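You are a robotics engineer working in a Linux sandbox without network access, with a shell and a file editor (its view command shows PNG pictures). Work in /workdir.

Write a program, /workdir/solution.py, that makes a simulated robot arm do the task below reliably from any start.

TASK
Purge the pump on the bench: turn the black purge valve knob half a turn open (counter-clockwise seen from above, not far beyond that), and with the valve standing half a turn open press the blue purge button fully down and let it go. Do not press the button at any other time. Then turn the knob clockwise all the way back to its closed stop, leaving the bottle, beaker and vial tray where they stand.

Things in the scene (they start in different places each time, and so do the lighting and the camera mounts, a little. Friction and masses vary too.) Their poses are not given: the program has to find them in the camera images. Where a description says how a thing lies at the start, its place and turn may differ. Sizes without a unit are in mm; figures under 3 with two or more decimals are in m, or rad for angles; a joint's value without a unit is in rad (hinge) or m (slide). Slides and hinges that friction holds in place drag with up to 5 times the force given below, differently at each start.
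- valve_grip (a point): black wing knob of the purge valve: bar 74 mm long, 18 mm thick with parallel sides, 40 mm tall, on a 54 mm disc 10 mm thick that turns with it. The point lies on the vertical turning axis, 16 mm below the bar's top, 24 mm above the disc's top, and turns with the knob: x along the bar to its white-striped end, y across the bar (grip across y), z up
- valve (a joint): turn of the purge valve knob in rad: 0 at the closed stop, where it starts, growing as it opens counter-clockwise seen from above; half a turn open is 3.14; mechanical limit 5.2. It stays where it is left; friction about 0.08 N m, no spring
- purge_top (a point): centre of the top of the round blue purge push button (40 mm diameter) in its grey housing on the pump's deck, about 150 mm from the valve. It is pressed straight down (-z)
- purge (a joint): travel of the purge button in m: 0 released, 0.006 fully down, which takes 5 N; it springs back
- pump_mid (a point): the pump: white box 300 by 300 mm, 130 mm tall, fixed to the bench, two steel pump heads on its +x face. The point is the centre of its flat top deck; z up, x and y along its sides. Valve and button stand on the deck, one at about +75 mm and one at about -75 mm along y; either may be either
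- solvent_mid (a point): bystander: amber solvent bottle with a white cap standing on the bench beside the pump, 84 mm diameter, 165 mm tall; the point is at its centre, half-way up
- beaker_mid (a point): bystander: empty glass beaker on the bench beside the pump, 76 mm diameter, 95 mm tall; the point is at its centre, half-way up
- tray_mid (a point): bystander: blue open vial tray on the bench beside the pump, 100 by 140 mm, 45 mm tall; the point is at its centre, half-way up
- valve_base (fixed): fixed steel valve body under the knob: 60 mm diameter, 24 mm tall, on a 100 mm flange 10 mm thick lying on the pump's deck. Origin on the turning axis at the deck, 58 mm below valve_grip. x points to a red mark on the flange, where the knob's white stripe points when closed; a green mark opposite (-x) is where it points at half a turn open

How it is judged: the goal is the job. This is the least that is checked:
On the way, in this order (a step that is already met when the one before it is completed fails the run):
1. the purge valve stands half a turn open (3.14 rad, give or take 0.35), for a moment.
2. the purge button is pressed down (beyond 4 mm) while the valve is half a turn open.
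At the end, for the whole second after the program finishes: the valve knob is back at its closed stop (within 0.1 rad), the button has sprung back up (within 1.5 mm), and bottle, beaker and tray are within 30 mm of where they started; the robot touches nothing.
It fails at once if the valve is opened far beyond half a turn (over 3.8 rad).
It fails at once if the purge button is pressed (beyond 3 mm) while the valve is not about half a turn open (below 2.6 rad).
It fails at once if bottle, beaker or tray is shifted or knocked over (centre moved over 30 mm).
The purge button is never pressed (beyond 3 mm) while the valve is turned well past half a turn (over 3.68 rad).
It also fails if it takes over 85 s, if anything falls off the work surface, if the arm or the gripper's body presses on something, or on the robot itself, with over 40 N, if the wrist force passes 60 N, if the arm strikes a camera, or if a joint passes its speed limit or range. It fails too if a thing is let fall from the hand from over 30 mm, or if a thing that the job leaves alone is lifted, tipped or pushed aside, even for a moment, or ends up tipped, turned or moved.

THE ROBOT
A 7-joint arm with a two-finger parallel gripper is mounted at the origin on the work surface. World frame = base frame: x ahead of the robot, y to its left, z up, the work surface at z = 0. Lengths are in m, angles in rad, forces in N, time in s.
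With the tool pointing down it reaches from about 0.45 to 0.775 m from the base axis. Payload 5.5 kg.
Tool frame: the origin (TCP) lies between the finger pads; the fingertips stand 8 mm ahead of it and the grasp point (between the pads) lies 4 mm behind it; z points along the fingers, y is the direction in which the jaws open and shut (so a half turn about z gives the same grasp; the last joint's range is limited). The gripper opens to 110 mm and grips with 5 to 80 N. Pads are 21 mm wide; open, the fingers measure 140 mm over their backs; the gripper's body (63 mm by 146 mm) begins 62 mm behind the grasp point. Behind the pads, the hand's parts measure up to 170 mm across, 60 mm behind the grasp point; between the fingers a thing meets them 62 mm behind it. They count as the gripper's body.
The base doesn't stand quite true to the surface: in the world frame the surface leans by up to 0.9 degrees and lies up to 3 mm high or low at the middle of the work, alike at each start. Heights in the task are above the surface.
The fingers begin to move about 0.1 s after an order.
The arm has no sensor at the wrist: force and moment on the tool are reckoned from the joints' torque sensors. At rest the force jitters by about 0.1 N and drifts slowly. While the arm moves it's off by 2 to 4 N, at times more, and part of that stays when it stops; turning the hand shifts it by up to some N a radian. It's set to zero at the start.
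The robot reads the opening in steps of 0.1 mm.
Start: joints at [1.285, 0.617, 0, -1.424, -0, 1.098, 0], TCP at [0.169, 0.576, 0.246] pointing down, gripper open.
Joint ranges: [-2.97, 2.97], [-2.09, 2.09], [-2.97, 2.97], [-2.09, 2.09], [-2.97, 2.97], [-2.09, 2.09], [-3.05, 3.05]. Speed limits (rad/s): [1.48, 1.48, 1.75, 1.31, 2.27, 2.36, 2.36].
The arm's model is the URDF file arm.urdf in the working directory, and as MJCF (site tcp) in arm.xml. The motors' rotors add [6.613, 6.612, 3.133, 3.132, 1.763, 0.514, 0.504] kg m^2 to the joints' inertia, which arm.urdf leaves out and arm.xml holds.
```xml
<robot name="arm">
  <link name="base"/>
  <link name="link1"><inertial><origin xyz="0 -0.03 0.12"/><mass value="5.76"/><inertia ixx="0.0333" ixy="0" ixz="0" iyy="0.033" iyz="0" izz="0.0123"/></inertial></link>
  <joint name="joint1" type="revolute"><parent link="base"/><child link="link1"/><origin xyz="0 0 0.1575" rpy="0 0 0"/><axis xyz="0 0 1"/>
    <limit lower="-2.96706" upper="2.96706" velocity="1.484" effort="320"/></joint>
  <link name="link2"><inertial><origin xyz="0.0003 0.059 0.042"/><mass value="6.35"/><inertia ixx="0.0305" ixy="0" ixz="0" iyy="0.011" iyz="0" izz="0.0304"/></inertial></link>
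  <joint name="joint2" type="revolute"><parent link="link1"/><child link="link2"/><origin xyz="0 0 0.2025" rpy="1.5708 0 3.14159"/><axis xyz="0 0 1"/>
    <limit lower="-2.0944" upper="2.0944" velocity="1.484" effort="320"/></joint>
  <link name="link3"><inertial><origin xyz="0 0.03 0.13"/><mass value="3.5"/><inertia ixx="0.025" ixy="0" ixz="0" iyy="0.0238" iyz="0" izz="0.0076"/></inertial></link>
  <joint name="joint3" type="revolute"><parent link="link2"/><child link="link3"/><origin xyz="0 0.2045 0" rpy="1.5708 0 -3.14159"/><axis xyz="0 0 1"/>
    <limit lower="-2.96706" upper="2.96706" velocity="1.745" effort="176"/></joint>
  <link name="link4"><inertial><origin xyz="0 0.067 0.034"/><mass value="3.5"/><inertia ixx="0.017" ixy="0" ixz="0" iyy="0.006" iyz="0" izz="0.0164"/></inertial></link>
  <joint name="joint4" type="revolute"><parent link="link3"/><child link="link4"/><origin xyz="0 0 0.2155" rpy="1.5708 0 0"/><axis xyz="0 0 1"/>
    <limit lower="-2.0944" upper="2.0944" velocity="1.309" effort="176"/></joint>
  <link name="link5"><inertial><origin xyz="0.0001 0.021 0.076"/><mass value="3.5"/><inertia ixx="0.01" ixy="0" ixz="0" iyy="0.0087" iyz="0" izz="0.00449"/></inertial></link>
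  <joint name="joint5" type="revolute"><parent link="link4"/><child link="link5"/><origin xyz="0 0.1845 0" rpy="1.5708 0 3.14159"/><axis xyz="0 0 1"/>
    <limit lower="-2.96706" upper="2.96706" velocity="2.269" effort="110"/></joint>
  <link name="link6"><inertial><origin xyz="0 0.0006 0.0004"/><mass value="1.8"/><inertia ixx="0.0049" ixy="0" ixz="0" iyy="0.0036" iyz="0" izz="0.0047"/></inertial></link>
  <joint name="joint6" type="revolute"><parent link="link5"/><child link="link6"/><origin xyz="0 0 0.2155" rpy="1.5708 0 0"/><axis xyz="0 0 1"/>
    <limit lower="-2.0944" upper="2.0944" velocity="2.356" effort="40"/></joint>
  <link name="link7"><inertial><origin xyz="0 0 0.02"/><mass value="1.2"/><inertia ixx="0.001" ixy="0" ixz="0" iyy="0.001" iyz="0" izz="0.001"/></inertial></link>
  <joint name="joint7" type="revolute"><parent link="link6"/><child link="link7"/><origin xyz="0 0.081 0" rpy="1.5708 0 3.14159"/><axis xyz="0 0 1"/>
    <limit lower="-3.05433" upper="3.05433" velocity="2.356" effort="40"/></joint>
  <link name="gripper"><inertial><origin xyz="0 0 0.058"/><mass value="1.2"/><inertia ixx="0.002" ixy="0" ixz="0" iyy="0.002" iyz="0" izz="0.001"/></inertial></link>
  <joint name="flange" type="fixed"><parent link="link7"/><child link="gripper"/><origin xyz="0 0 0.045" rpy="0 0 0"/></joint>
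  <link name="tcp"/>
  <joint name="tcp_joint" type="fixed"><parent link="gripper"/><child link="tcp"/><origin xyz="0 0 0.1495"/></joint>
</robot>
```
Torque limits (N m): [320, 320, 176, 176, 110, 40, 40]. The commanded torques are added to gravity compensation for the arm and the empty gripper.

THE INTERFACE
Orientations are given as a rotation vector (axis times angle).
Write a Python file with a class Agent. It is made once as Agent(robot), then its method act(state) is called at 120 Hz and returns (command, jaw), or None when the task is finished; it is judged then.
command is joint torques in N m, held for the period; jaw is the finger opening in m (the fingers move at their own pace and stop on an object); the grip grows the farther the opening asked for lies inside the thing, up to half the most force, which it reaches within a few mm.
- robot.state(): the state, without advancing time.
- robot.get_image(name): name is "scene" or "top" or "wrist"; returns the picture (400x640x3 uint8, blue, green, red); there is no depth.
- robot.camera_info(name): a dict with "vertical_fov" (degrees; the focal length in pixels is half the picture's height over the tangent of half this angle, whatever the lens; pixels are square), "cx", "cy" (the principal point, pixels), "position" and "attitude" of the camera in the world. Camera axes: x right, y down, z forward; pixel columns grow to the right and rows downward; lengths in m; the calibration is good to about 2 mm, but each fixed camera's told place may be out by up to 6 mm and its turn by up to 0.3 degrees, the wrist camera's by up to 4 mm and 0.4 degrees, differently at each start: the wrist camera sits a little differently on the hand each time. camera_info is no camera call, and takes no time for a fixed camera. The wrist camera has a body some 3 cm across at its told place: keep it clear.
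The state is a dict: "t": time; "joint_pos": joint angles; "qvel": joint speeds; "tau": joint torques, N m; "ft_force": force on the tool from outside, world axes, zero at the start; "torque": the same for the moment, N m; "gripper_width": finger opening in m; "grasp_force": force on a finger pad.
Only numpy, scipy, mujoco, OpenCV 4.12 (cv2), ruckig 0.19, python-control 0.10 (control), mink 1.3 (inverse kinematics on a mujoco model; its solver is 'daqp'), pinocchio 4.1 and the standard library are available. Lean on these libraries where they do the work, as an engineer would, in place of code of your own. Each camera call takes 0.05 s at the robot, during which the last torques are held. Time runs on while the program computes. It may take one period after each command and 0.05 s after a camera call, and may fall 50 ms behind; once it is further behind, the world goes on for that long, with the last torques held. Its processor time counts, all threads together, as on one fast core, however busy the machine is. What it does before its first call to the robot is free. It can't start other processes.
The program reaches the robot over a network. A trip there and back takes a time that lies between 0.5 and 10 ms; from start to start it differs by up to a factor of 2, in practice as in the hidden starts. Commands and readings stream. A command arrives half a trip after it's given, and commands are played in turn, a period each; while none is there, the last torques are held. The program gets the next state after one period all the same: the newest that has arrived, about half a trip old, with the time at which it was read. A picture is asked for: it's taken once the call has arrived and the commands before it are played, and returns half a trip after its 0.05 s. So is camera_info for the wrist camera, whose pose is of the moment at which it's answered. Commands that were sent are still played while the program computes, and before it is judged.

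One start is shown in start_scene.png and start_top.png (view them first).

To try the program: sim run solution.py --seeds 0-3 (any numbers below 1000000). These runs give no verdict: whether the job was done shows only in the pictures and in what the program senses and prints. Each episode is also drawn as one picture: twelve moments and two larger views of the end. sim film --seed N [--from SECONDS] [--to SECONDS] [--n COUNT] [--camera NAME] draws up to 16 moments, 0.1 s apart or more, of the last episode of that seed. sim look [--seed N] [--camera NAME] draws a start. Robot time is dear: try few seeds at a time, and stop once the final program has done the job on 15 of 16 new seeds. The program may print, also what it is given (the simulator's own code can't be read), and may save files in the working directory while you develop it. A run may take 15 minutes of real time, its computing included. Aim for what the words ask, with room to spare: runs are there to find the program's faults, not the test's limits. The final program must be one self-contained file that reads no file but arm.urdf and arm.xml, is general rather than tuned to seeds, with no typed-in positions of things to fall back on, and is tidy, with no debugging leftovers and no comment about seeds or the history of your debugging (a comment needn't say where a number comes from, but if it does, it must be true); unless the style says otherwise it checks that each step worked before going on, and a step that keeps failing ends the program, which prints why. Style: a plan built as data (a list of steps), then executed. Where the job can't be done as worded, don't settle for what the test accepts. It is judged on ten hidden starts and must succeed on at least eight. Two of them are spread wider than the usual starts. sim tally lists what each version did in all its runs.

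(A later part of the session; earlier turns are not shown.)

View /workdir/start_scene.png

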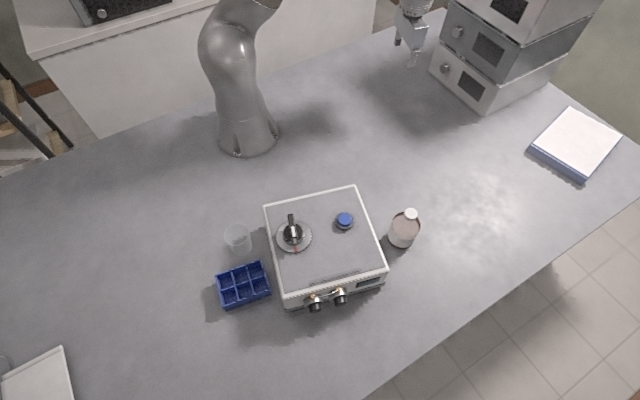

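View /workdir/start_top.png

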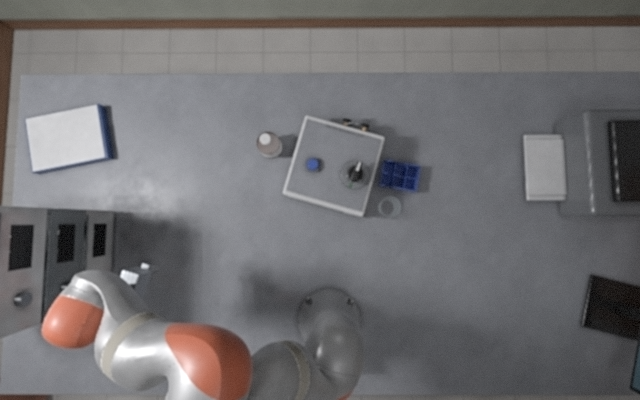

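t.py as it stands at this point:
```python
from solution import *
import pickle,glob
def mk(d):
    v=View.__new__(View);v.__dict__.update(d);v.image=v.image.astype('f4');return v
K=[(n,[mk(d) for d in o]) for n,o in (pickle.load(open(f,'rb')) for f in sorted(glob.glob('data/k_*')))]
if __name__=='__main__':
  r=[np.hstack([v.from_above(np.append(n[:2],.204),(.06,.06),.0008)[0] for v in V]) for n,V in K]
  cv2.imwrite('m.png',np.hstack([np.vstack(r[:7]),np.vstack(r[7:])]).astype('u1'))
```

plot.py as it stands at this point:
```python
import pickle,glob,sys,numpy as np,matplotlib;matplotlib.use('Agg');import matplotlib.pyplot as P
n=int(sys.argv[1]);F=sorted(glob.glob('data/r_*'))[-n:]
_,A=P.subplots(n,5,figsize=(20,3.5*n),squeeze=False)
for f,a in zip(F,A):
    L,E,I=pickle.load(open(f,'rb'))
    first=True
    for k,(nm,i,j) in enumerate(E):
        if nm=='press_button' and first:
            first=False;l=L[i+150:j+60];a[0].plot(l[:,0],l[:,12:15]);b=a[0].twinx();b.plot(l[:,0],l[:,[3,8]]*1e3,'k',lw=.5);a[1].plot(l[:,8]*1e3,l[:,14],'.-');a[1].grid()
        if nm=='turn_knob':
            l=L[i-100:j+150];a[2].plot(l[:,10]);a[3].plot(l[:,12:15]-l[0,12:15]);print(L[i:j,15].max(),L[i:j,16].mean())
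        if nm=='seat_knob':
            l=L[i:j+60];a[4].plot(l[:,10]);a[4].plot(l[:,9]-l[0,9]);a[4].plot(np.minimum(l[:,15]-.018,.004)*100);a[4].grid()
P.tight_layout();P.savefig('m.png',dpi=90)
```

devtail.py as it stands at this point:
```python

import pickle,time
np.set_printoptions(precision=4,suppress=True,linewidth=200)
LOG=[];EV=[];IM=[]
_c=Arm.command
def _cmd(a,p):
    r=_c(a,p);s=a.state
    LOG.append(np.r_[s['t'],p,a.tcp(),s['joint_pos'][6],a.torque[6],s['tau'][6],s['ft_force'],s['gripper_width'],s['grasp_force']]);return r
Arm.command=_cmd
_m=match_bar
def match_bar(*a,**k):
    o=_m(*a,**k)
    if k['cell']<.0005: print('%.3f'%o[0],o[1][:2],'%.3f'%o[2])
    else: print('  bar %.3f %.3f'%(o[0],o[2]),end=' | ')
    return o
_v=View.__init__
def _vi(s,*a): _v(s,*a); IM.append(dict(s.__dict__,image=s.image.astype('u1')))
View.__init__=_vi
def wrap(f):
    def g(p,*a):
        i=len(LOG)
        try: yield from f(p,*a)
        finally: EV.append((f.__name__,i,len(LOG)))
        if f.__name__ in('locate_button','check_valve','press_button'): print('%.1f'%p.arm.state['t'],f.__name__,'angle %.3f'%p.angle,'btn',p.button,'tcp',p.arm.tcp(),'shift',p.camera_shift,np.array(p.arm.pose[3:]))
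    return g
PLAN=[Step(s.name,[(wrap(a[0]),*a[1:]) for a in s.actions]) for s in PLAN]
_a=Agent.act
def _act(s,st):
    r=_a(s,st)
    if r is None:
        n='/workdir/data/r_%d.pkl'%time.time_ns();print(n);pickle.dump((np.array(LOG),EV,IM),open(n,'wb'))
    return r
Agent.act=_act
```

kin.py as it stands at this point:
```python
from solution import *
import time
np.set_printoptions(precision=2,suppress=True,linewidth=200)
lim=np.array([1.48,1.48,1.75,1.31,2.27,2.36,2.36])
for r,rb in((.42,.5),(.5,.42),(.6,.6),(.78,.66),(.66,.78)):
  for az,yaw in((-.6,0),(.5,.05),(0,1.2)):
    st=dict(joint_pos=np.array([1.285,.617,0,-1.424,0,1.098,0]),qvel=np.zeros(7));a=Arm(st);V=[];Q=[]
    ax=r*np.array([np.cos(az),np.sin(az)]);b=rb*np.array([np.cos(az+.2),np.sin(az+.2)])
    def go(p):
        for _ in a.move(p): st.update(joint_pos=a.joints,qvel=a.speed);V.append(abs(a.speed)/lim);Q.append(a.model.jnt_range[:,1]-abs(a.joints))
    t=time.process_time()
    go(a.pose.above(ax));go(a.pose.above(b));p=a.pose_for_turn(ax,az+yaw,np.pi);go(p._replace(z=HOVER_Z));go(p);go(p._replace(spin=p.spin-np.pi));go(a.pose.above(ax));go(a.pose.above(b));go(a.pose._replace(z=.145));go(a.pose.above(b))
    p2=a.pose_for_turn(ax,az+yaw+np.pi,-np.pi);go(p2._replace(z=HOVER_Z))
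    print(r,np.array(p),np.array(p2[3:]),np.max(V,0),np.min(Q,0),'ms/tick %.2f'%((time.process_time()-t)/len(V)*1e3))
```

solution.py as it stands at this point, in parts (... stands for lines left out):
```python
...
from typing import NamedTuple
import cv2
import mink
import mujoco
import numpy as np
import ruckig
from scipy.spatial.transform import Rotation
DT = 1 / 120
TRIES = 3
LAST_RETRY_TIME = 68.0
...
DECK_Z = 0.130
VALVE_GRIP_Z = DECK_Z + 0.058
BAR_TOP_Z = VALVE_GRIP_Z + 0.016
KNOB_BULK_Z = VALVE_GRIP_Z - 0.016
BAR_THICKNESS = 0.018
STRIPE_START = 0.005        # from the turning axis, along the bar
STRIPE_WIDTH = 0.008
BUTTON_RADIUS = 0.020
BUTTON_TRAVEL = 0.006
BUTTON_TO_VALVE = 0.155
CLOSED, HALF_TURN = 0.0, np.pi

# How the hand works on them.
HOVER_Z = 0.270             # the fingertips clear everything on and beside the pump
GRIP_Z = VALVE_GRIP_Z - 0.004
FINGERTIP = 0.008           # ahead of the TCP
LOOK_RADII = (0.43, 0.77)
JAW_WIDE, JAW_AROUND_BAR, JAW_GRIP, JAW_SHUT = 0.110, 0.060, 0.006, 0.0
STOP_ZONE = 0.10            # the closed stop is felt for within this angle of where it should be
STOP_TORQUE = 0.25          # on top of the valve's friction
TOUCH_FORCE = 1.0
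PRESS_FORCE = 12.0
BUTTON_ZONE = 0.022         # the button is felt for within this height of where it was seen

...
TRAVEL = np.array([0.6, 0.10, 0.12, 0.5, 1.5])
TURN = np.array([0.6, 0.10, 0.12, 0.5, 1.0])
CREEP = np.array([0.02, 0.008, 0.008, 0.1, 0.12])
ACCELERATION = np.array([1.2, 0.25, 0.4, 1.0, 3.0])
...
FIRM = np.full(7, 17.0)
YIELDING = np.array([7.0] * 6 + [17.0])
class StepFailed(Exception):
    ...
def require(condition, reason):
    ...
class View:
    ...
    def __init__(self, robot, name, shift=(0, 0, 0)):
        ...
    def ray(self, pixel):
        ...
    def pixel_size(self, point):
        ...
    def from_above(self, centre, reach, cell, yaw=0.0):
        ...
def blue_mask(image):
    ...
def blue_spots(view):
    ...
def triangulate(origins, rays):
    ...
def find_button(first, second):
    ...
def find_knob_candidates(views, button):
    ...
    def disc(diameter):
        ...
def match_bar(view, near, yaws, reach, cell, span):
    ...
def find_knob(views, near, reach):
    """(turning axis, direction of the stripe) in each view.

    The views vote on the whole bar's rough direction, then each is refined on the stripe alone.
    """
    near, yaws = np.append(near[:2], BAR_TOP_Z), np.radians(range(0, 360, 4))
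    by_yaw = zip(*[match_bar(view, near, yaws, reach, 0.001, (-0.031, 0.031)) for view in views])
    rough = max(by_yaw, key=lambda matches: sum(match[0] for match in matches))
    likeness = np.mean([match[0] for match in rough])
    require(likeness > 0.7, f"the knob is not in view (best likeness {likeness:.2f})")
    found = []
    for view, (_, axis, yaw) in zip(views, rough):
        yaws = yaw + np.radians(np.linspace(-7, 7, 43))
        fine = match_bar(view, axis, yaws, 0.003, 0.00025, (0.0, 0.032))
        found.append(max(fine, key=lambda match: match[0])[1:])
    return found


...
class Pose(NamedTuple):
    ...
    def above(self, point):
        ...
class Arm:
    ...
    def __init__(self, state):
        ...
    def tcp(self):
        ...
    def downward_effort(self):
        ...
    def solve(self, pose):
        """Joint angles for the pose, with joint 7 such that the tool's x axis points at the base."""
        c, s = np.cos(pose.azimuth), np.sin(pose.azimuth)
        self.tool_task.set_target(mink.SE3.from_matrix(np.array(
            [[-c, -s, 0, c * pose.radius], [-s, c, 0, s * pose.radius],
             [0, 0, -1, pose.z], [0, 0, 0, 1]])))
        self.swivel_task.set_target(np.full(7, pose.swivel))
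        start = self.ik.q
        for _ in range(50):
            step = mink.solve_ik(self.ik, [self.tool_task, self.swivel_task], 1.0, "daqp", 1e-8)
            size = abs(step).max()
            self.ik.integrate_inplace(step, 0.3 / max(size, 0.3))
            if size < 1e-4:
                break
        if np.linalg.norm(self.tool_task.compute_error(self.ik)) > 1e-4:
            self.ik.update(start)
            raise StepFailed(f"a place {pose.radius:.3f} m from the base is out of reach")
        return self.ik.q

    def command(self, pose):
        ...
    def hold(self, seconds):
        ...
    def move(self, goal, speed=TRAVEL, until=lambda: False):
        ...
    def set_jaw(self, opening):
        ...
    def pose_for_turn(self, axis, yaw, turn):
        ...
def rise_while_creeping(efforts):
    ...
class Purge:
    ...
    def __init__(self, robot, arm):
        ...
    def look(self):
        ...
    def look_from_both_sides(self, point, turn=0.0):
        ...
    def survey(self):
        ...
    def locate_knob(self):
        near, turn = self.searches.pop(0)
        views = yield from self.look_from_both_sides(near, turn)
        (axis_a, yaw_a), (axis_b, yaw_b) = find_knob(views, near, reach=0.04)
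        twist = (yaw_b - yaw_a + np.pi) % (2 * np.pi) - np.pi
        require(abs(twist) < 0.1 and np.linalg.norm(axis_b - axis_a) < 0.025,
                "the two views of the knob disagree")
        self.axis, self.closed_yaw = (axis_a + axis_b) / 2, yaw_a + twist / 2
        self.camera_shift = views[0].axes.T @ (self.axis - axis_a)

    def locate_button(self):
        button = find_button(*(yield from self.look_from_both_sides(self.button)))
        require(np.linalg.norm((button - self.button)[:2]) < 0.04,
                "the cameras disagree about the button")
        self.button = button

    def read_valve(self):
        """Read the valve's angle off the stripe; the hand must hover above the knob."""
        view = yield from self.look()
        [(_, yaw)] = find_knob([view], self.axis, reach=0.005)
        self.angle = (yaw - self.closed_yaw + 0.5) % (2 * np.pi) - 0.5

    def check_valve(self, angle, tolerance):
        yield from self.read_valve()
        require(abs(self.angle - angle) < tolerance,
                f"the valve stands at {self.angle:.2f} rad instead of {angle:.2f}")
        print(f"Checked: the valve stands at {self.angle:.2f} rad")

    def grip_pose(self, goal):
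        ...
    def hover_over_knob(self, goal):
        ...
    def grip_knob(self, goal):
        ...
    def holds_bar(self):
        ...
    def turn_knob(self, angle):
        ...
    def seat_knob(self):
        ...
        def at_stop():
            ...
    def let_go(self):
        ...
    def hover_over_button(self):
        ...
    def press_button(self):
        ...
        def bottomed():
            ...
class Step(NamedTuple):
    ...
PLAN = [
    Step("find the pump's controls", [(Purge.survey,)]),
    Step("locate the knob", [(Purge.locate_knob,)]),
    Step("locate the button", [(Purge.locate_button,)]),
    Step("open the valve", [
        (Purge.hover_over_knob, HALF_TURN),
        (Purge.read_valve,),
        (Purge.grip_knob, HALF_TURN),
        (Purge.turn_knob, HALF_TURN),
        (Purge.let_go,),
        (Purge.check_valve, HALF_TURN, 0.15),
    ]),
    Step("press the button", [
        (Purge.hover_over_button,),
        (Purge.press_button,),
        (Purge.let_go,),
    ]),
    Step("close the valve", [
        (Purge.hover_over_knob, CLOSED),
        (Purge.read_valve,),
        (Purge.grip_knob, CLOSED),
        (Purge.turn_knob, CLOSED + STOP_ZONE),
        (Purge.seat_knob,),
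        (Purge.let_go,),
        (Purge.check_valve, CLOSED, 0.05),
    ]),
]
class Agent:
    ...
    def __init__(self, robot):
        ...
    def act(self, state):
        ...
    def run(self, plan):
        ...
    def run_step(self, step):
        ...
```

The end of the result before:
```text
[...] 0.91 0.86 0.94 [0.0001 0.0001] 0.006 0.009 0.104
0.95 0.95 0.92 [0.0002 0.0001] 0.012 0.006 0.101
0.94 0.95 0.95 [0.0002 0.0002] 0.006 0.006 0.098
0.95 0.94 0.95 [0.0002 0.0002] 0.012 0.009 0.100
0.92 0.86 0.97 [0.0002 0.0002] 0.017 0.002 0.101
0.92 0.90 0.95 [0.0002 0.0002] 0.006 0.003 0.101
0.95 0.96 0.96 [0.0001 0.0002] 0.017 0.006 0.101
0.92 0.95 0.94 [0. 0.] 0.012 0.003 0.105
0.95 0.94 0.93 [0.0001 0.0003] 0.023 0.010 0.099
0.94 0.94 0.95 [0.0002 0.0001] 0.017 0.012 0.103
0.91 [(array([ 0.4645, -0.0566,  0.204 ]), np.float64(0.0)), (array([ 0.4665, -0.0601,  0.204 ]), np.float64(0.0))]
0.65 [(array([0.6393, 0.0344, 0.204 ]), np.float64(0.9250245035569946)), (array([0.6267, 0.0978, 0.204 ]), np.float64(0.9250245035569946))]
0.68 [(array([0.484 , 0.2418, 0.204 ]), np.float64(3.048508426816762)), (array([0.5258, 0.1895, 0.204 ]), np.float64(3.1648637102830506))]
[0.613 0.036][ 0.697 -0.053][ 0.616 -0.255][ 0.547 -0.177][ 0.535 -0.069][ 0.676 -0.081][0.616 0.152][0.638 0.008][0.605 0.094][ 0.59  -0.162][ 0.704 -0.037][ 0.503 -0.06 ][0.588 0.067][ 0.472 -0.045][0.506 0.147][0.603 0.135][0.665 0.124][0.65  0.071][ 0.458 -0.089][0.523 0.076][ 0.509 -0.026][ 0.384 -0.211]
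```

```bash
cd /workdir; f(){ sim run solution.py --seeds $1 | grep -v "drawn\|printed" | sed 's/peaks (.*): //; s/Checked: the //; s/ of it while.*/)/' | tr -s ' \n' ' ' | sed 's/seed /\nseed /g'; }; f 102; f 300-303; f 304-307
```

```text

seed 102: ran (42.3 s, 0.36 s) {'wrist_N': 16.23, 'joint_speed': 0.63} valve stands at 3.11 rad button gave 5.8 mm under 13.7 N valve stands at 0.01 rad The pump is purged and its valve is closed. 1 run 
seed 300: ran (40.72 s, 0.36 s) {'wrist_N': 15.75, 'joint_speed': 0.63} valve stands at 3.14 rad button gave 5.9 mm under 13.3 N valve stands at 0.00 rad The pump is purged and its valve is closed. 
seed 301: ran (40.08 s, 0.37 s) {'wrist_N': 14.93, 'joint_speed': 0.63} valve stands at 3.13 rad button gave 5.9 mm under 11.3 N valve stands at 0.00 rad The pump is purged and its valve is closed. 
seed 302: ran (44.69 s, 0.48 s) {'wrist_N': 14.6, 'joint_speed': 0.63} Try 1 to locate the knob failed: the two views of the knob disagree valve stands at 3.14 rad button gave 5.9 mm under 13.5 N valve stands at 0.01 rad The pump is purged and its valve is closed. 
seed 303: ran (41.78 s, 0.38 s) {'wrist_N': 17.43, 'joint_speed': 0.63} valve stands at 3.13 rad button gave 5.9 mm under 13.7 N valve stands at 0.02 rad The pump is purged and its valve is closed. 4 run 
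seed 304: ran (38.24 s, 0.37 s) {'wrist_N': 15.5, 'joint_speed': 0.63} valve stands at 3.13 rad button gave 5.9 mm under 12.0 N valve stands at 0.00 rad The pump is purged and its valve is closed. 
seed 305: ran (39.78 s, 0.36 s) {'wrist_N': 14.88, 'joint_speed': 0.63} valve stands at 3.14 rad button gave 5.9 mm under 13.0 N valve stands at -0.01 rad The pump is purged and its valve is closed. 
seed 306: ran (40.59 s, 0.37 s) {'wrist_N': 15.33, 'joint_speed': 0.63} valve stands at 3.13 rad button gave 5.9 mm under 12.5 N valve stands at 0.00 rad The pump is purged and its valve is closed. 
seed 307: ran (39.49 s, 0.37 s) {'wrist_N': 14.27, 'joint_speed': 0.63} valve stands at 3.14 rad button gave 5.9 mm under 11.5 N valve stands at 0.02 rad The pump is purged and its valve is closed. 4 run
```

```bash
cd /workdir; python3 - <<'E'
s=open('devtail.py').read()
i=s.index('_m=match_bar');j=s.index('_v=View')
s=s[:i]+'''_m=find_knob
def find_knob(*a,**k):
    o=_m(*a,**k);print(a[1],o);return o
'''+s[j:]
open('devtail.py','w').write(s)
E
cat solution.py devtail.py > dev.py; echo "PLAN=PLAN[:2]" >> dev.py; sim run dev.py --seeds 302; python3 -c "
import pickle,glob,cv2,numpy as np
L,E,I=pickle.load(open(sorted(glob.glob('data/r_*'))[-1],'rb'))
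I=[i['image'] for i in I]
cv2.imwrite('m.png',np.vstack([np.hstack(I[k:k+2]) for k in (0,2,4)]))"
```

View /workdir/m.png

```text
seed 302: ran (12.48 s, 0.24 s of it while the program computed)
  peaks (forces smoothed over 0.04 s; joint_speed as a share of its limit): {'wrist_N': 1.83, 'joint_speed': 0.63}
  printed:
    [0.4327 0.0503 0.172 ] [(array([0.4179, 0.0617, 0.204 ]), np.float64(0.6690428799311596)), (array([0.447 , 0.0772, 0.204 ]), np.float64(0.5759586531581287))]
    Try 1 to locate the knob failed: the two views of the knob disagree
    [0.4327 0.0503 0.172 ] [(array([0.4218, 0.0702, 0.204 ]), np.float64(0.6806784082777885)), (array([0.4131, 0.0635, 0.204 ]), np.float64(0.6806784082777885))]
    The pump is purged and its valve is closed.
    /workdir/data/r_1799188425565821783.pkl
seed 302 drawn, picture: /workdir/pics/film_60_302.png
1 run
```

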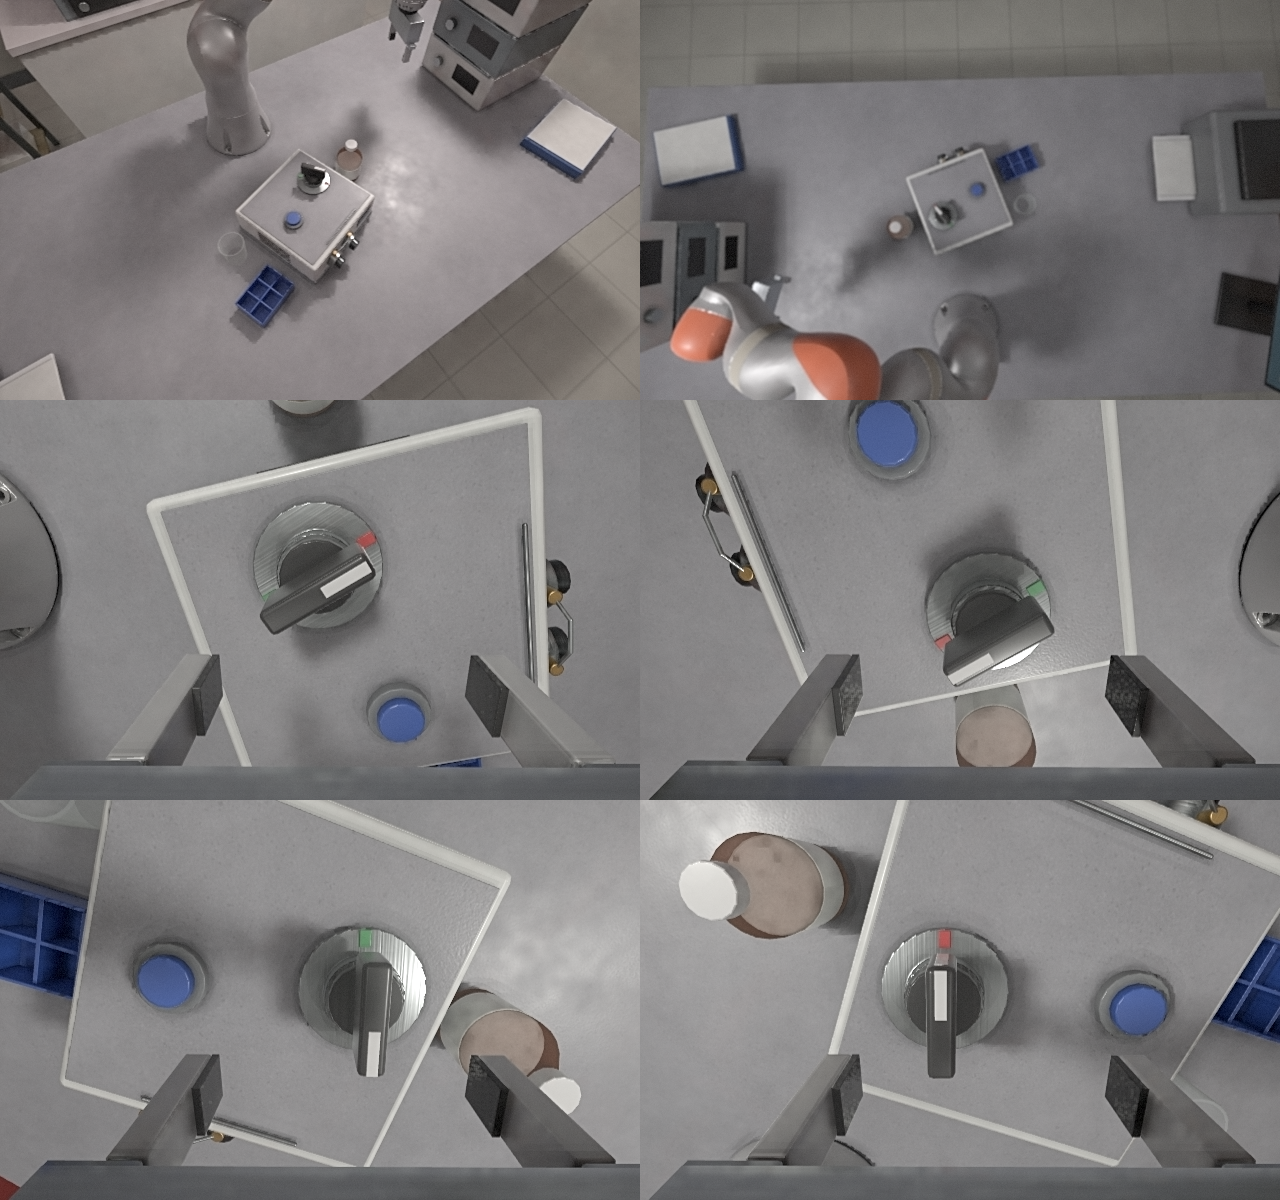

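```bash
cd /workdir; python3 - <<'E'
s=open('solution.py').read()
def R(a,b):
    global s
    assert s.count(a)==1,a
    s=s.replace(a,b)
R("LOOK_RADII = (0.43, 0.77)\n","HAND_LENGTH = 0.2755        # from the wrist's centre to the TCP\nLEAST_WRIST_RADIUS = 0.412  # any nearer to the base, the elbow comes close to its limit\nLOOK_RADII = (0.43, 0.77)\n")
R('''        """Joint angles for the pose, with joint 7 such that the tool's x axis points at the base."""
        c, s = np.cos(pose.azimuth), np.sin(pose.azimuth)
        self.tool_task.set_target(mink.SE3.from_matrix(np.array(
            [[-c, -s, 0, c * pose.radius], [-s, c, 0, s * pose.radius],
             [0, 0, -1, pose.z], [0, 0, 0, 1]])))
''','''        """Joint angles for the pose, with joint 7 such that the tool's x axis points at the base.

        Very near the base the tool leans just enough to keep the wrist out.
        """
        shortfall = 0.003 * np.logaddexp(0, (LEAST_WRIST_RADIUS - pose.radius) / 0.003)
        attitude = mink.SO3.from_rpy_radians(0, np.pi + shortfall / HAND_LENGTH, pose.azimuth)
        tcp = np.array([pose.radius * np.cos(pose.azimuth), pose.radius * np.sin(pose.azimuth), pose.z])
        self.tool_task.set_target(mink.SE3.from_rotation_and_translation(attitude, tcp))
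''')
R("abs(twist) < 0.1 and np.linalg.norm(axis_b - axis_a) < 0.025","abs(twist) < 0.06 and np.linalg.norm(axis_b - axis_a) < 0.02")
R("likeness = np.mean([match[0] for match in rough])","likeness = min(match[0] for match in rough)")
R('''        view = yield from self.look()
        [(_, yaw)] = find_knob([view], self.axis, reach=0.005)
        self.angle = (yaw''','''        try:
            yaw = yield from self.stripe_direction()
        except StepFailed:  # a sheen on the bar may hide the stripe from this side
            pose = self.arm.pose
            yield from self.arm.move(pose._replace(spin=pose.spin - np.copysign(1.5, pose.spin)))
            yaw = yield from self.stripe_direction()
        self.angle = (yaw''')
R('''    def read_valve(self):''','''    def stripe_direction(self):
        view = yield from self.look()
        [(_, yaw)] = find_knob([view], self.axis, reach=0.005)
        return yaw

    def read_valve(self):''')
open('solution.py','w').write(s)
E
cat > t4.py <<'E'
from t import *
import solution
LK=[];solution.require=lambda c,r:LK.append(float(r[-5:-1]))
for n,V in K:
    for k in range(3): find_knob([V[k],V[k+3]],n,.04)
print(sorted(LK)[:6]);LK.clear()
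L,E,I=pickle.load(open(sorted(glob.glob('data/r_*'))[-1],'rb'));V=[mk(i) for i in I]
print(find_knob(V[2:4],np.array([.4327,.0503]),.04),find_knob(V[3:4],np.array([.417,.072]),.005),LK)
E
python3 t4.py; sed -i 's/((.42,.5),(.5,.42),(.6,.6)/((.38,.5),(.5,.38),(.41,.41)/' kin.py; python3 kin.py | cut -c1-170
cat solution.py devtail.py > dev.py; cat >> dev.py <<'E'
LEAST_WRIST_RADIUS=.445; LOOK_RADII=(.46,.77)
_s=Purge.stripe_direction;N=[0]
def sd(p):
    N[0]+=1
    require(N[0] not in (2,6),'forced')
    return (yield from _s(p))
Purge.stripe_direction=sd
E
sim run dev.py --seeds 302; python3 plot.py 1
```

View /workdir/m.png

```text
[0.77, 0.78, 0.86, 0.87, 0.87, 0.87]
[(array([0.41791059, 0.06171375, 0.204     ]), np.float64(0.6690428799311596)), (array([0.44705983, 0.07718789, 0.204     ]), np.float64(0.5817764173314431))] [(array([0.41707258, 0.07209272, 0.204     ]), np.float64(0.7155849933176752))] [0.67, 0.64]
0.38 [-0.6   0.38  0.18  0.8   0.38] [ 0.8  -2.77] [0.41 0.19 0.29 0.22 0.14 0.14 0.64] [1.67 1.37 2.17 0.04 2.3  0.99 0.29] ms/tick 0.33
0.38 [ 0.5   0.38  0.18 -0.8   2.72] [-0.8  -0.43] [0.23 0.19 0.24 0.25 0.14 0.15 0.64] [1.66 1.37 2.17 0.04 2.3  0.99 0.34] ms/tick 0.27
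0.38 [0.   0.38 0.18 0.   1.94] [ 0.  -1.2] [0.41 0.15 0.   0.25 0.   0.15 0.64] [1.68 1.48 2.97 0.04 2.97 0.99 1.11] ms/tick 0.26
0.5 [-0.6   0.5   0.18  0.6   0.33] [ 0.6  -2.81] [0.41 0.19 0.29 0.22 0.13 0.14 0.64] [1.68 1.48 2.37 0.02 2.56 0.99 0.24] ms/tick 0.26
0.5 [ 0.5   0.5   0.18 -0.6   2.76] [-0.6  -0.38] [0.41 0.19 0.17 0.22 0.13 0.14 0.64] [1.68 1.48 2.37 0.02 2.56 0.99 0.29] ms/tick 0.26
0.5 [0.   0.5  0.18 0.   1.94] [ 0.  -1.2] [0.41 0.17 0.   0.22 0.   0.14 0.64] [1.68 1.48 2.97 0.02 2.97 0.99 1.11] ms/tick 0.27
0.41 [-0.6   0.41  0.18  0.8   0.41] [ 0.8  -2.74] [0.41 0.21 0.29 0.15 0.19 0.11 0.64] [1.67 1.48 2.17 0.02 2.37 0.99 0.32] ms/tick 0.26
0.41 [ 0.5   0.41  0.18 -0.6   2.8 ] [-0.6  -0.34] [0.28 0.19 0.16 0.25 0.15 0.13 0.64] [1.68 1.48 2.37 0.02 2.54 0.99 0.25] ms/tick 0.26
0.41 [0.   0.41 0.18 0.   1.94] [ 0.  -1.2] [0.41 0.17 0.   0.21 0.   0.14 0.64] [1.68 1.48 2.97 0.02 2.97 0.99 1.11] ms/tick 0.25
0.78 [-0.6   0.78  0.18  1.    0.24] [ 1.  -2.9] [0.41 0.27 0.29 0.58 0.23 0.15 0.64] [1.68 0.81 1.97 0.67 2.03 0.42 0.15] ms/tick 0.26
0.78 [ 0.5   0.78  0.18 -1.    2.85] [-1.   -0.29] [0.31 0.27 0.29 0.59 0.23 0.16 0.64] [1.68 0.81 1.97 0.67 2.03 0.42 0.2 ] ms/tick 0.26
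0.78 [0.   0.78 0.18 0.   1.94] [ 0.  -1.2] [0.41 0.27 0.   0.58 0.   0.15 0.64] [1.68 0.93 2.97 0.67 2.97 0.51 1.11] ms/tick 0.26
0.66 [-0.6   0.66  0.18  0.8   0.39] [ 0.8  -2.75] [0.41 0.27 0.29 0.58 0.18 0.15 0.64] [1.68 0.81 2.17 0.67 2.2  0.45 0.3 ] ms/tick 0.26
0.66 [ 0.5   0.66  0.18 -0.6   2.8 ] [-0.6  -0.34] [0.41 0.27 0.17 0.58 0.11 0.15 0.64] [1.68 0.85 2.37 0.67 2.39 0.47 0.26] ms/tick 0.26
0.66 [0.   0.66 0.18 0.   1.94] [ 0.  -1.2] [0.41 0.27 0.   0.58 0.   0.15 0.64] [1.68 0.9  2.97 0.67 2.97 0.51 1.11] ms/tick 0.26
seed 302: ran (43.59 s, 0.38 s of it while the program computed)
  peaks (forces smoothed over 0.04 s; joint_speed as a share of its limit): {'wrist_N': 15.37, 'joint_speed': 0.63}
  printed:
    [0.4327 0.0503 0.172 ] [(array([0.4175, 0.0617, 0.204 ]), np.float64(0.6748606441044741)), (array([0.415 , 0.0713, 0.204 ]), np.float64(0.6981317007977318))]
    10.6 locate_button angle 0.000 btn [ 0.5039 -0.0536  0.1448] tcp [ 0.5107 -0.0557  0.27  ] shift [-0.0007 -0.0047 -0.0015] [ 0.     -1.5708]
    [0.4163 0.0665 0.204 ] [(array([0.4187, 0.066 , 0.204 ]), np.float64(0.686496172451103))]
    [0.4163 0.0665 0.204 ] [(array([0.418 , 0.0678, 0.204 ]), np.float64(3.828088826040896))]
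    Checked: the valve stands at 3.14 rad
    23.4 check_valve angle 3.142 btn [ 0.5039 -0.0536  0.1448] tcp [0.4163 0.0665 0.27  ] shift [-0.0007 -0.0047 -0.0015] [0.    0.972]
    Checked: the button gave 5.9 mm under 12.6 N
    30.0 press_button angle 3.142 btn [ 0.5039 -0.0536  0.1448] tcp [ 0.504  -0.0535  0.155 ] shift [-0.0007 -0.0047 -0.0015] [0.    0.972]
    [0.4163 0.0665 0.204 ] [(array([0.4167, 0.0672, 0.204 ]), np.float64(3.822271061867582))]
    [0.4163 0.0665 0.204 ] [(array([0.4185, 0.0662, 0.204 ]), np.float64(0.6690428799311596))]
    Checked: the valve stands at -0.02 rad
    42.0 check_valve angle -0.017 btn [ 0.5039 -0.0536  0.1448] tcp [0.4163 0.0665 0.27  ] shift [-0.0007 -0.0047 -0.0015] [0.     2.6388]
    The pump is purged and its valve is closed.
    /workdir/data/r_1799188527113438896.pkl
seed 302 drawn, picture: /workdir/pics/film_61_302.png
1 run
0.019209999999999998 40.19152951860148
0.019209999999999998 40.37926546165083
```

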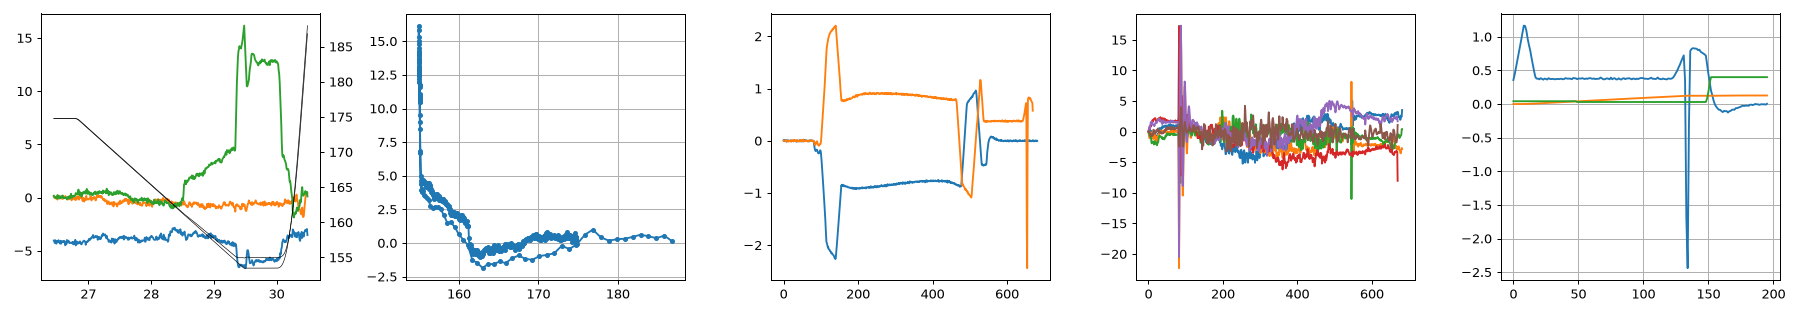

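```bash
cd /workdir; python3 - <<'E'
s=open('solution.py').read()
a="        tcp = np.array([pose.radius * np.cos(pose.azimuth), pose.radius * np.sin(pose.azimuth), pose.z])\n"
assert a in s
s=s.replace(a,"        outward = np.array([np.cos(pose.azimuth), np.sin(pose.azimuth)])\n        tcp = np.append(pose.radius * outward, pose.z)\n")
open('solution.py','w').write(s)
E
f(){ sim run solution.py --seeds $1 | grep -v "drawn\|printed" | sed 's/peaks (.*): //; s/Checked: the //; s/ of it while.*/)/' | tr -s ' \n' ' ' | sed 's/seed /\nseed /g'; }; f 5000-5003; f 5004-5007; f 5008-5011; f 5012-5015; echo; cp $(ls pics/film_*_5009.png) m.png
python3 -c "
import glob,cv2,numpy as np
I=[cv2.imread(f) for f in sorted(glob.glob('pics/film_*_50??.png'),key=lambda f:f[-8:])]
T=[np.hstack([i[:225,:300],i[450:675,900:],cv2.resize(i[675:1125,:600],(300,225))]) for i in I]
cv2.imwrite('m2.png',np.hstack([np.vstack(T[:8]),np.vstack(T[8:])]))"; sim tally
```

View /workdir/m2.png

```text

seed 5000: ran (40.58 s, 0.36 s) {'wrist_N': 16.5, 'joint_speed': 0.63} valve stands at 3.13 rad button gave 5.9 mm under 12.3 N valve stands at -0.01 rad The pump is purged and its valve is closed. 
seed 5001: ran (39.61 s, 0.37 s) {'wrist_N': 14.13, 'joint_speed': 0.63} valve stands at 3.13 rad button gave 5.8 mm under 13.0 N valve stands at -0.01 rad The pump is purged and its valve is closed. 
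seed 5002: ran (41.28 s, 0.37 s) {'wrist_N': 12.97, 'joint_speed': 0.63} valve stands at 3.14 rad button gave 5.9 mm under 11.5 N valve stands at 0.03 rad The pump is purged and its valve is closed. 
seed 5003: ran (41.62 s, 0.38 s) {'wrist_N': 16.67, 'joint_speed': 0.63} valve stands at 3.12 rad button gave 5.9 mm under 13.7 N valve stands at 0.00 rad The pump is purged and its valve is closed. 4 run 
seed 5004: ran (39.71 s, 0.37 s) {'wrist_N': 17.59, 'joint_speed': 0.63} valve stands at 3.14 rad button gave 6.0 mm under 13.8 N valve stands at 0.01 rad The pump is purged and its valve is closed. 
seed 5005: ran (40.75 s, 0.37 s) {'wrist_N': 15.72, 'joint_speed': 0.63} valve stands at 3.13 rad button gave 5.9 mm under 12.9 N valve stands at -0.01 rad The pump is purged and its valve is closed. 
seed 5006: ran (39.58 s, 0.38 s) {'wrist_N': 15.84, 'joint_speed': 0.63} valve stands at 3.14 rad button gave 5.9 mm under 13.4 N valve stands at -0.01 rad The pump is purged and its valve is closed. 
seed 5007: ran (41.83 s, 0.37 s) {'wrist_N': 15.31, 'joint_speed': 0.63} valve stands at 3.14 rad button gave 5.9 mm under 13.5 N valve stands at 0.00 rad The pump is purged and its valve is closed. 4 run 
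seed 5008: ran (41.35 s, 0.36 s) {'wrist_N': 14.46, 'joint_speed': 0.63} valve stands at 3.14 rad button gave 5.9 mm under 12.0 N valve stands at 0.01 rad The pump is purged and its valve is closed. 
seed 5009: ran (40.98 s, 0.38 s) {'wrist_N': 17.33, 'joint_speed': 0.64} valve stands at 3.14 rad button gave 5.9 mm under 15.4 N valve stands at -0.00 rad The pump is purged and its valve is closed. 
seed 5010: ran (39.53 s, 0.38 s) {'wrist_N': 14.68, 'joint_speed': 0.63} valve stands at 3.12 rad button gave 5.9 mm under 12.0 N valve stands at 0.01 rad The pump is purged and its valve is closed. 
seed 5011: ran (42.96 s, 0.37 s) {'wrist_N': 16.67, 'joint_speed': 0.64} valve stands at 3.13 rad button gave 5.9 mm under 12.9 N valve stands at -0.00 rad The pump is purged and its valve is closed. 4 run 
seed 5012: ran (39.11 s, 0.36 s) {'wrist_N': 15.26, 'joint_speed': 0.63} valve stands at 3.13 rad button gave 5.8 mm under 13.2 N valve stands at -0.00 rad The pump is purged and its valve is closed. 
seed 5013: ran (38.98 s, 0.37 s) {'wrist_N': 13.7, 'joint_speed': 0.63} valve stands at 3.13 rad button gave 5.9 mm under 13.2 N valve stands at 0.00 rad The pump is purged and its valve is closed. 
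seed 5014: ran (39.19 s, 0.36 s) {'wrist_N': 12.72, 'joint_speed': 0.63} valve stands at 3.13 rad button gave 5.8 mm under 10.9 N valve stands at 0.00 rad The pump is purged and its valve is closed. 
seed 5015: ran (42.14 s, 0.35 s) {'wrist_N': 13.58, 'joint_speed': 0.63} valve stands at 3.12 rad button gave 5.9 mm under 11.6 N valve stands at 0.00 rad The pump is purged and its valve is closed. 4 run 
version 1, probe0.py: 4 runs, on seeds 0-3; peak wrist force 0 N, highest fall 0 mm
version 2, probe1.py: 2 runs, on seeds 5-6; peak wrist force 3 N, highest fall 0 mm
version 3, probe0.py: 16 runs, on seeds 10-25; peak wrist force 0 N, highest fall 0 mm
version 4, dev.py: 2 runs, on seeds 0-1; peak wrist force 15 N, highest fall 0 mm
version 5, dev.py: 4 runs, on seeds 0-2,102; peak wrist force 17 N, highest fall 0 mm
version 6, solution.py: 8 runs, on seeds 100-107; peak wrist force 16 N, highest fall 0 mm
version 7, probe2.py: 14 runs, on seeds 102,200-212; peak wrist force 2 N, highest fall 0 mm
version 8, solution.py: 9 runs, on seeds 102,300-307; peak wrist force 17 N, highest fall 0 mm
version 9, dev.py: 1 runs, on seeds 302; peak wrist force 2 N, highest fall 0 mm
version 10, dev.py: 1 runs, on seeds 302; peak wrist force 15 N, highest fall 0 mm
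version 11, solution.py as it stands: 16 runs, on seeds 5000-5015; peak wrist force 18 N, highest fall 0 mm
```

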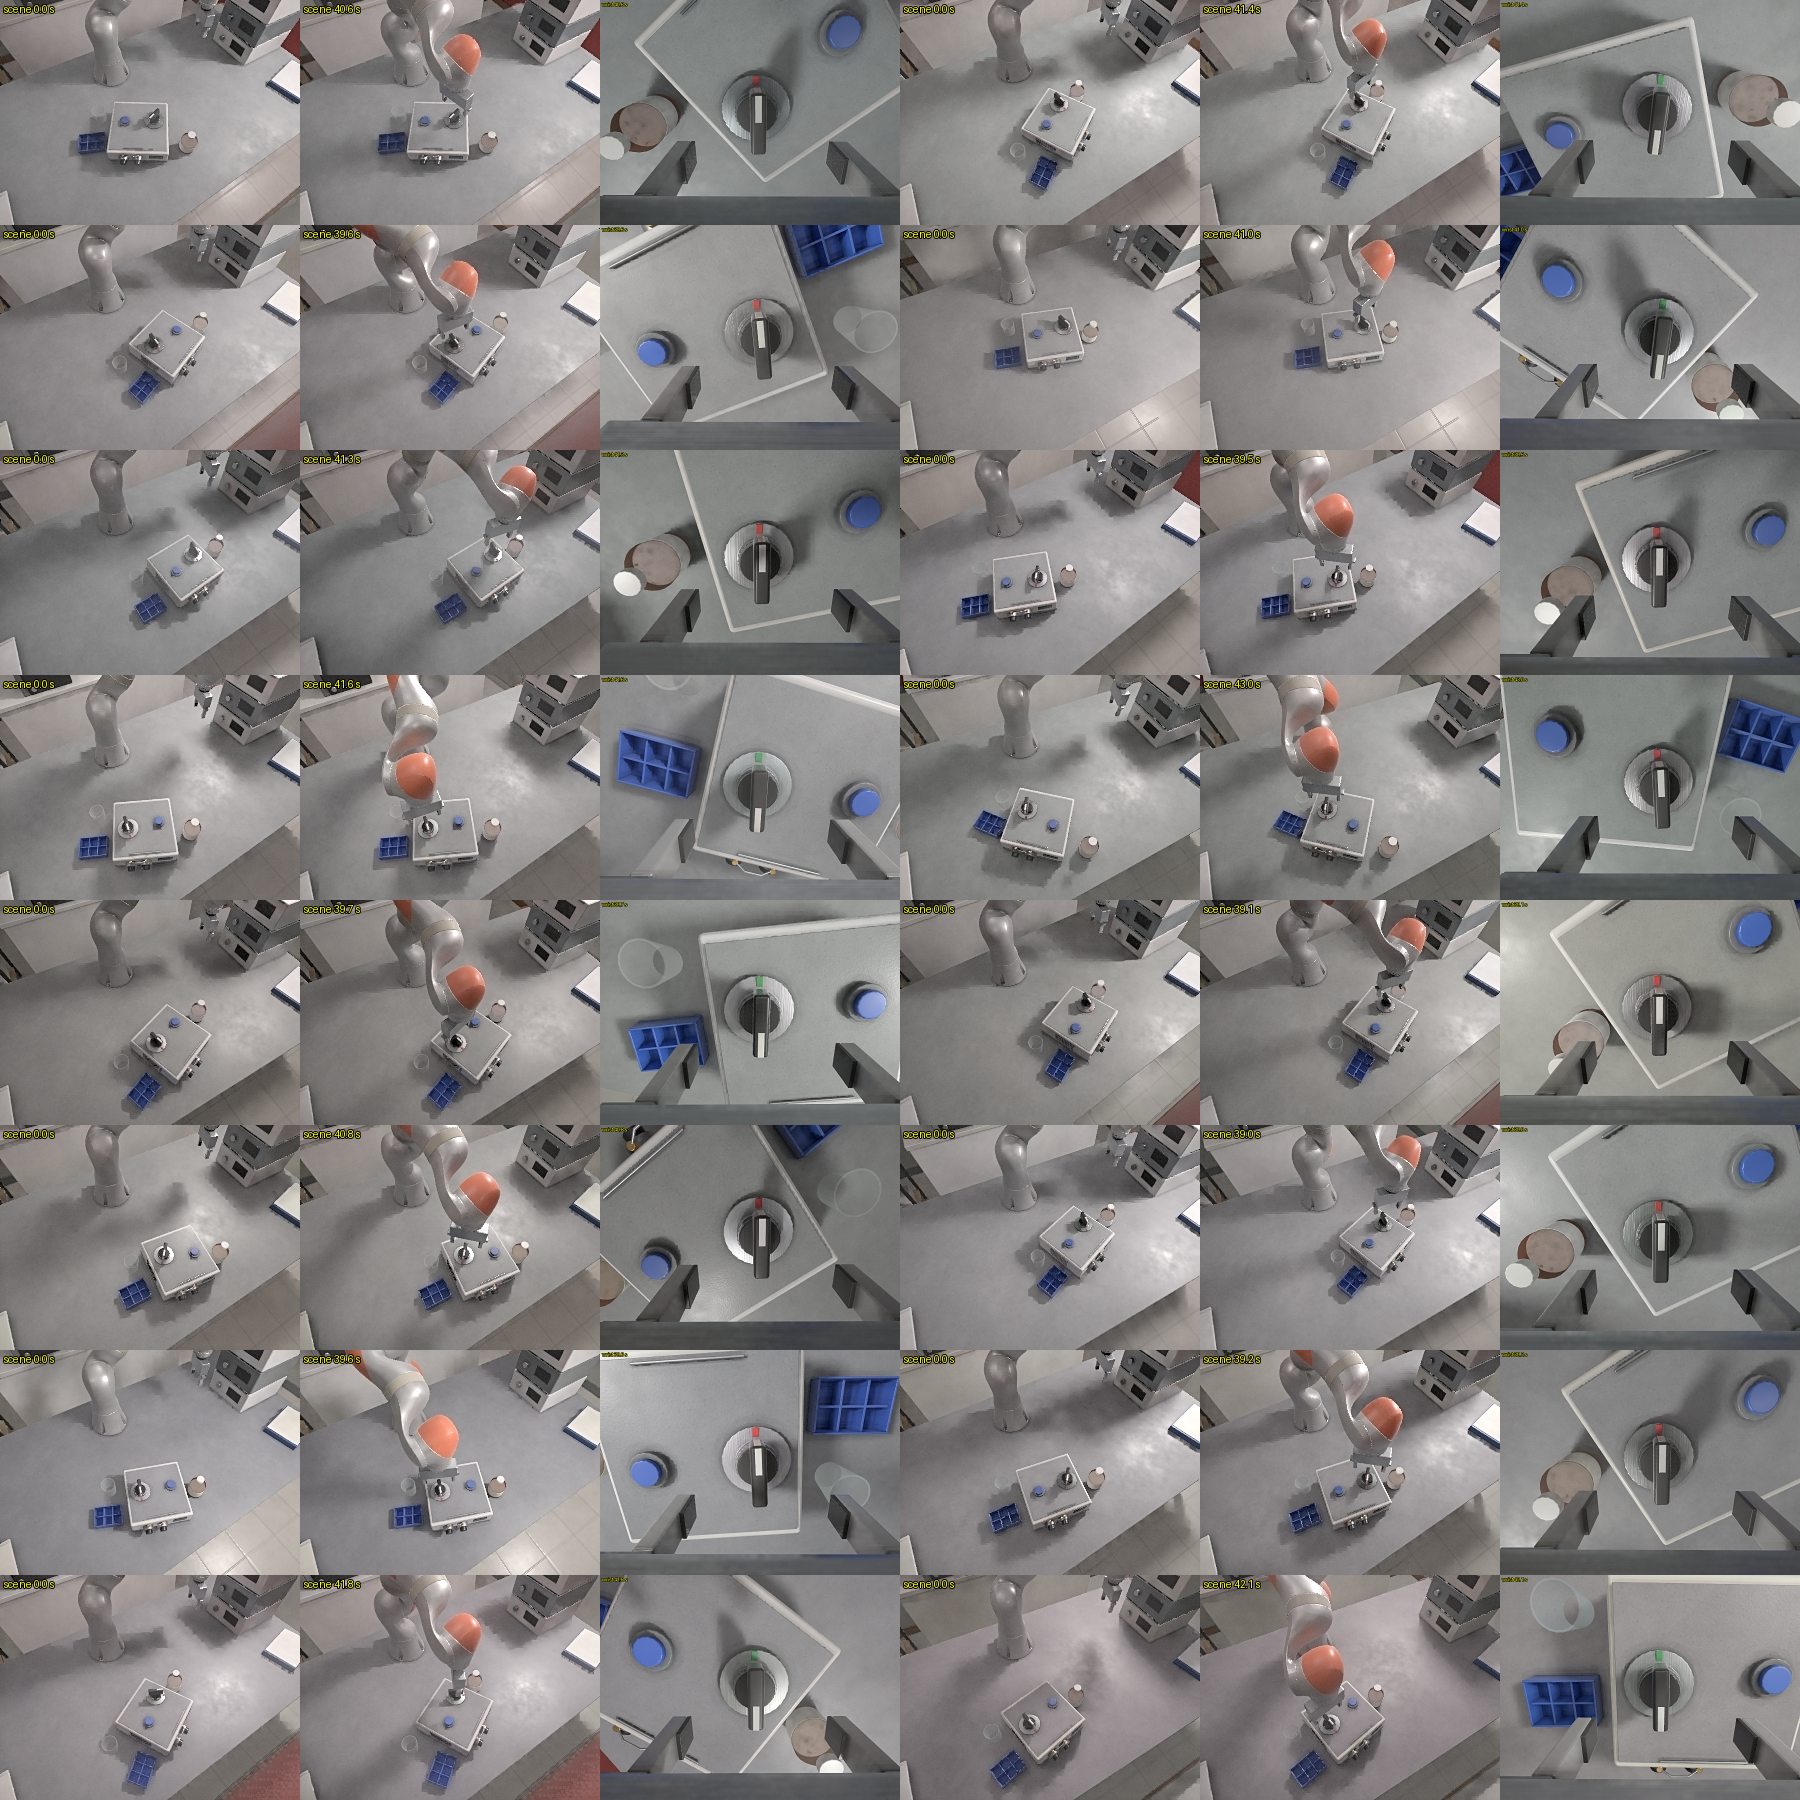

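```bash
cd /workdir; rm -rf core.py dev.py devtail.py kin.py plot.py probe?.py t.py t?.py m.png m2.png data __pycache__; ls; grep -n "seed\|pickle\|open(" solution.py; sim tally | tail -1
```

```text
arm.urdf
arm.xml
pics
solution.py
start_scene.png
start_top.png
version 11, solution.py as it stands: 16 runs, on seeds 5000-5015; peak wrist force 18 N, highest fall 0 mm
```

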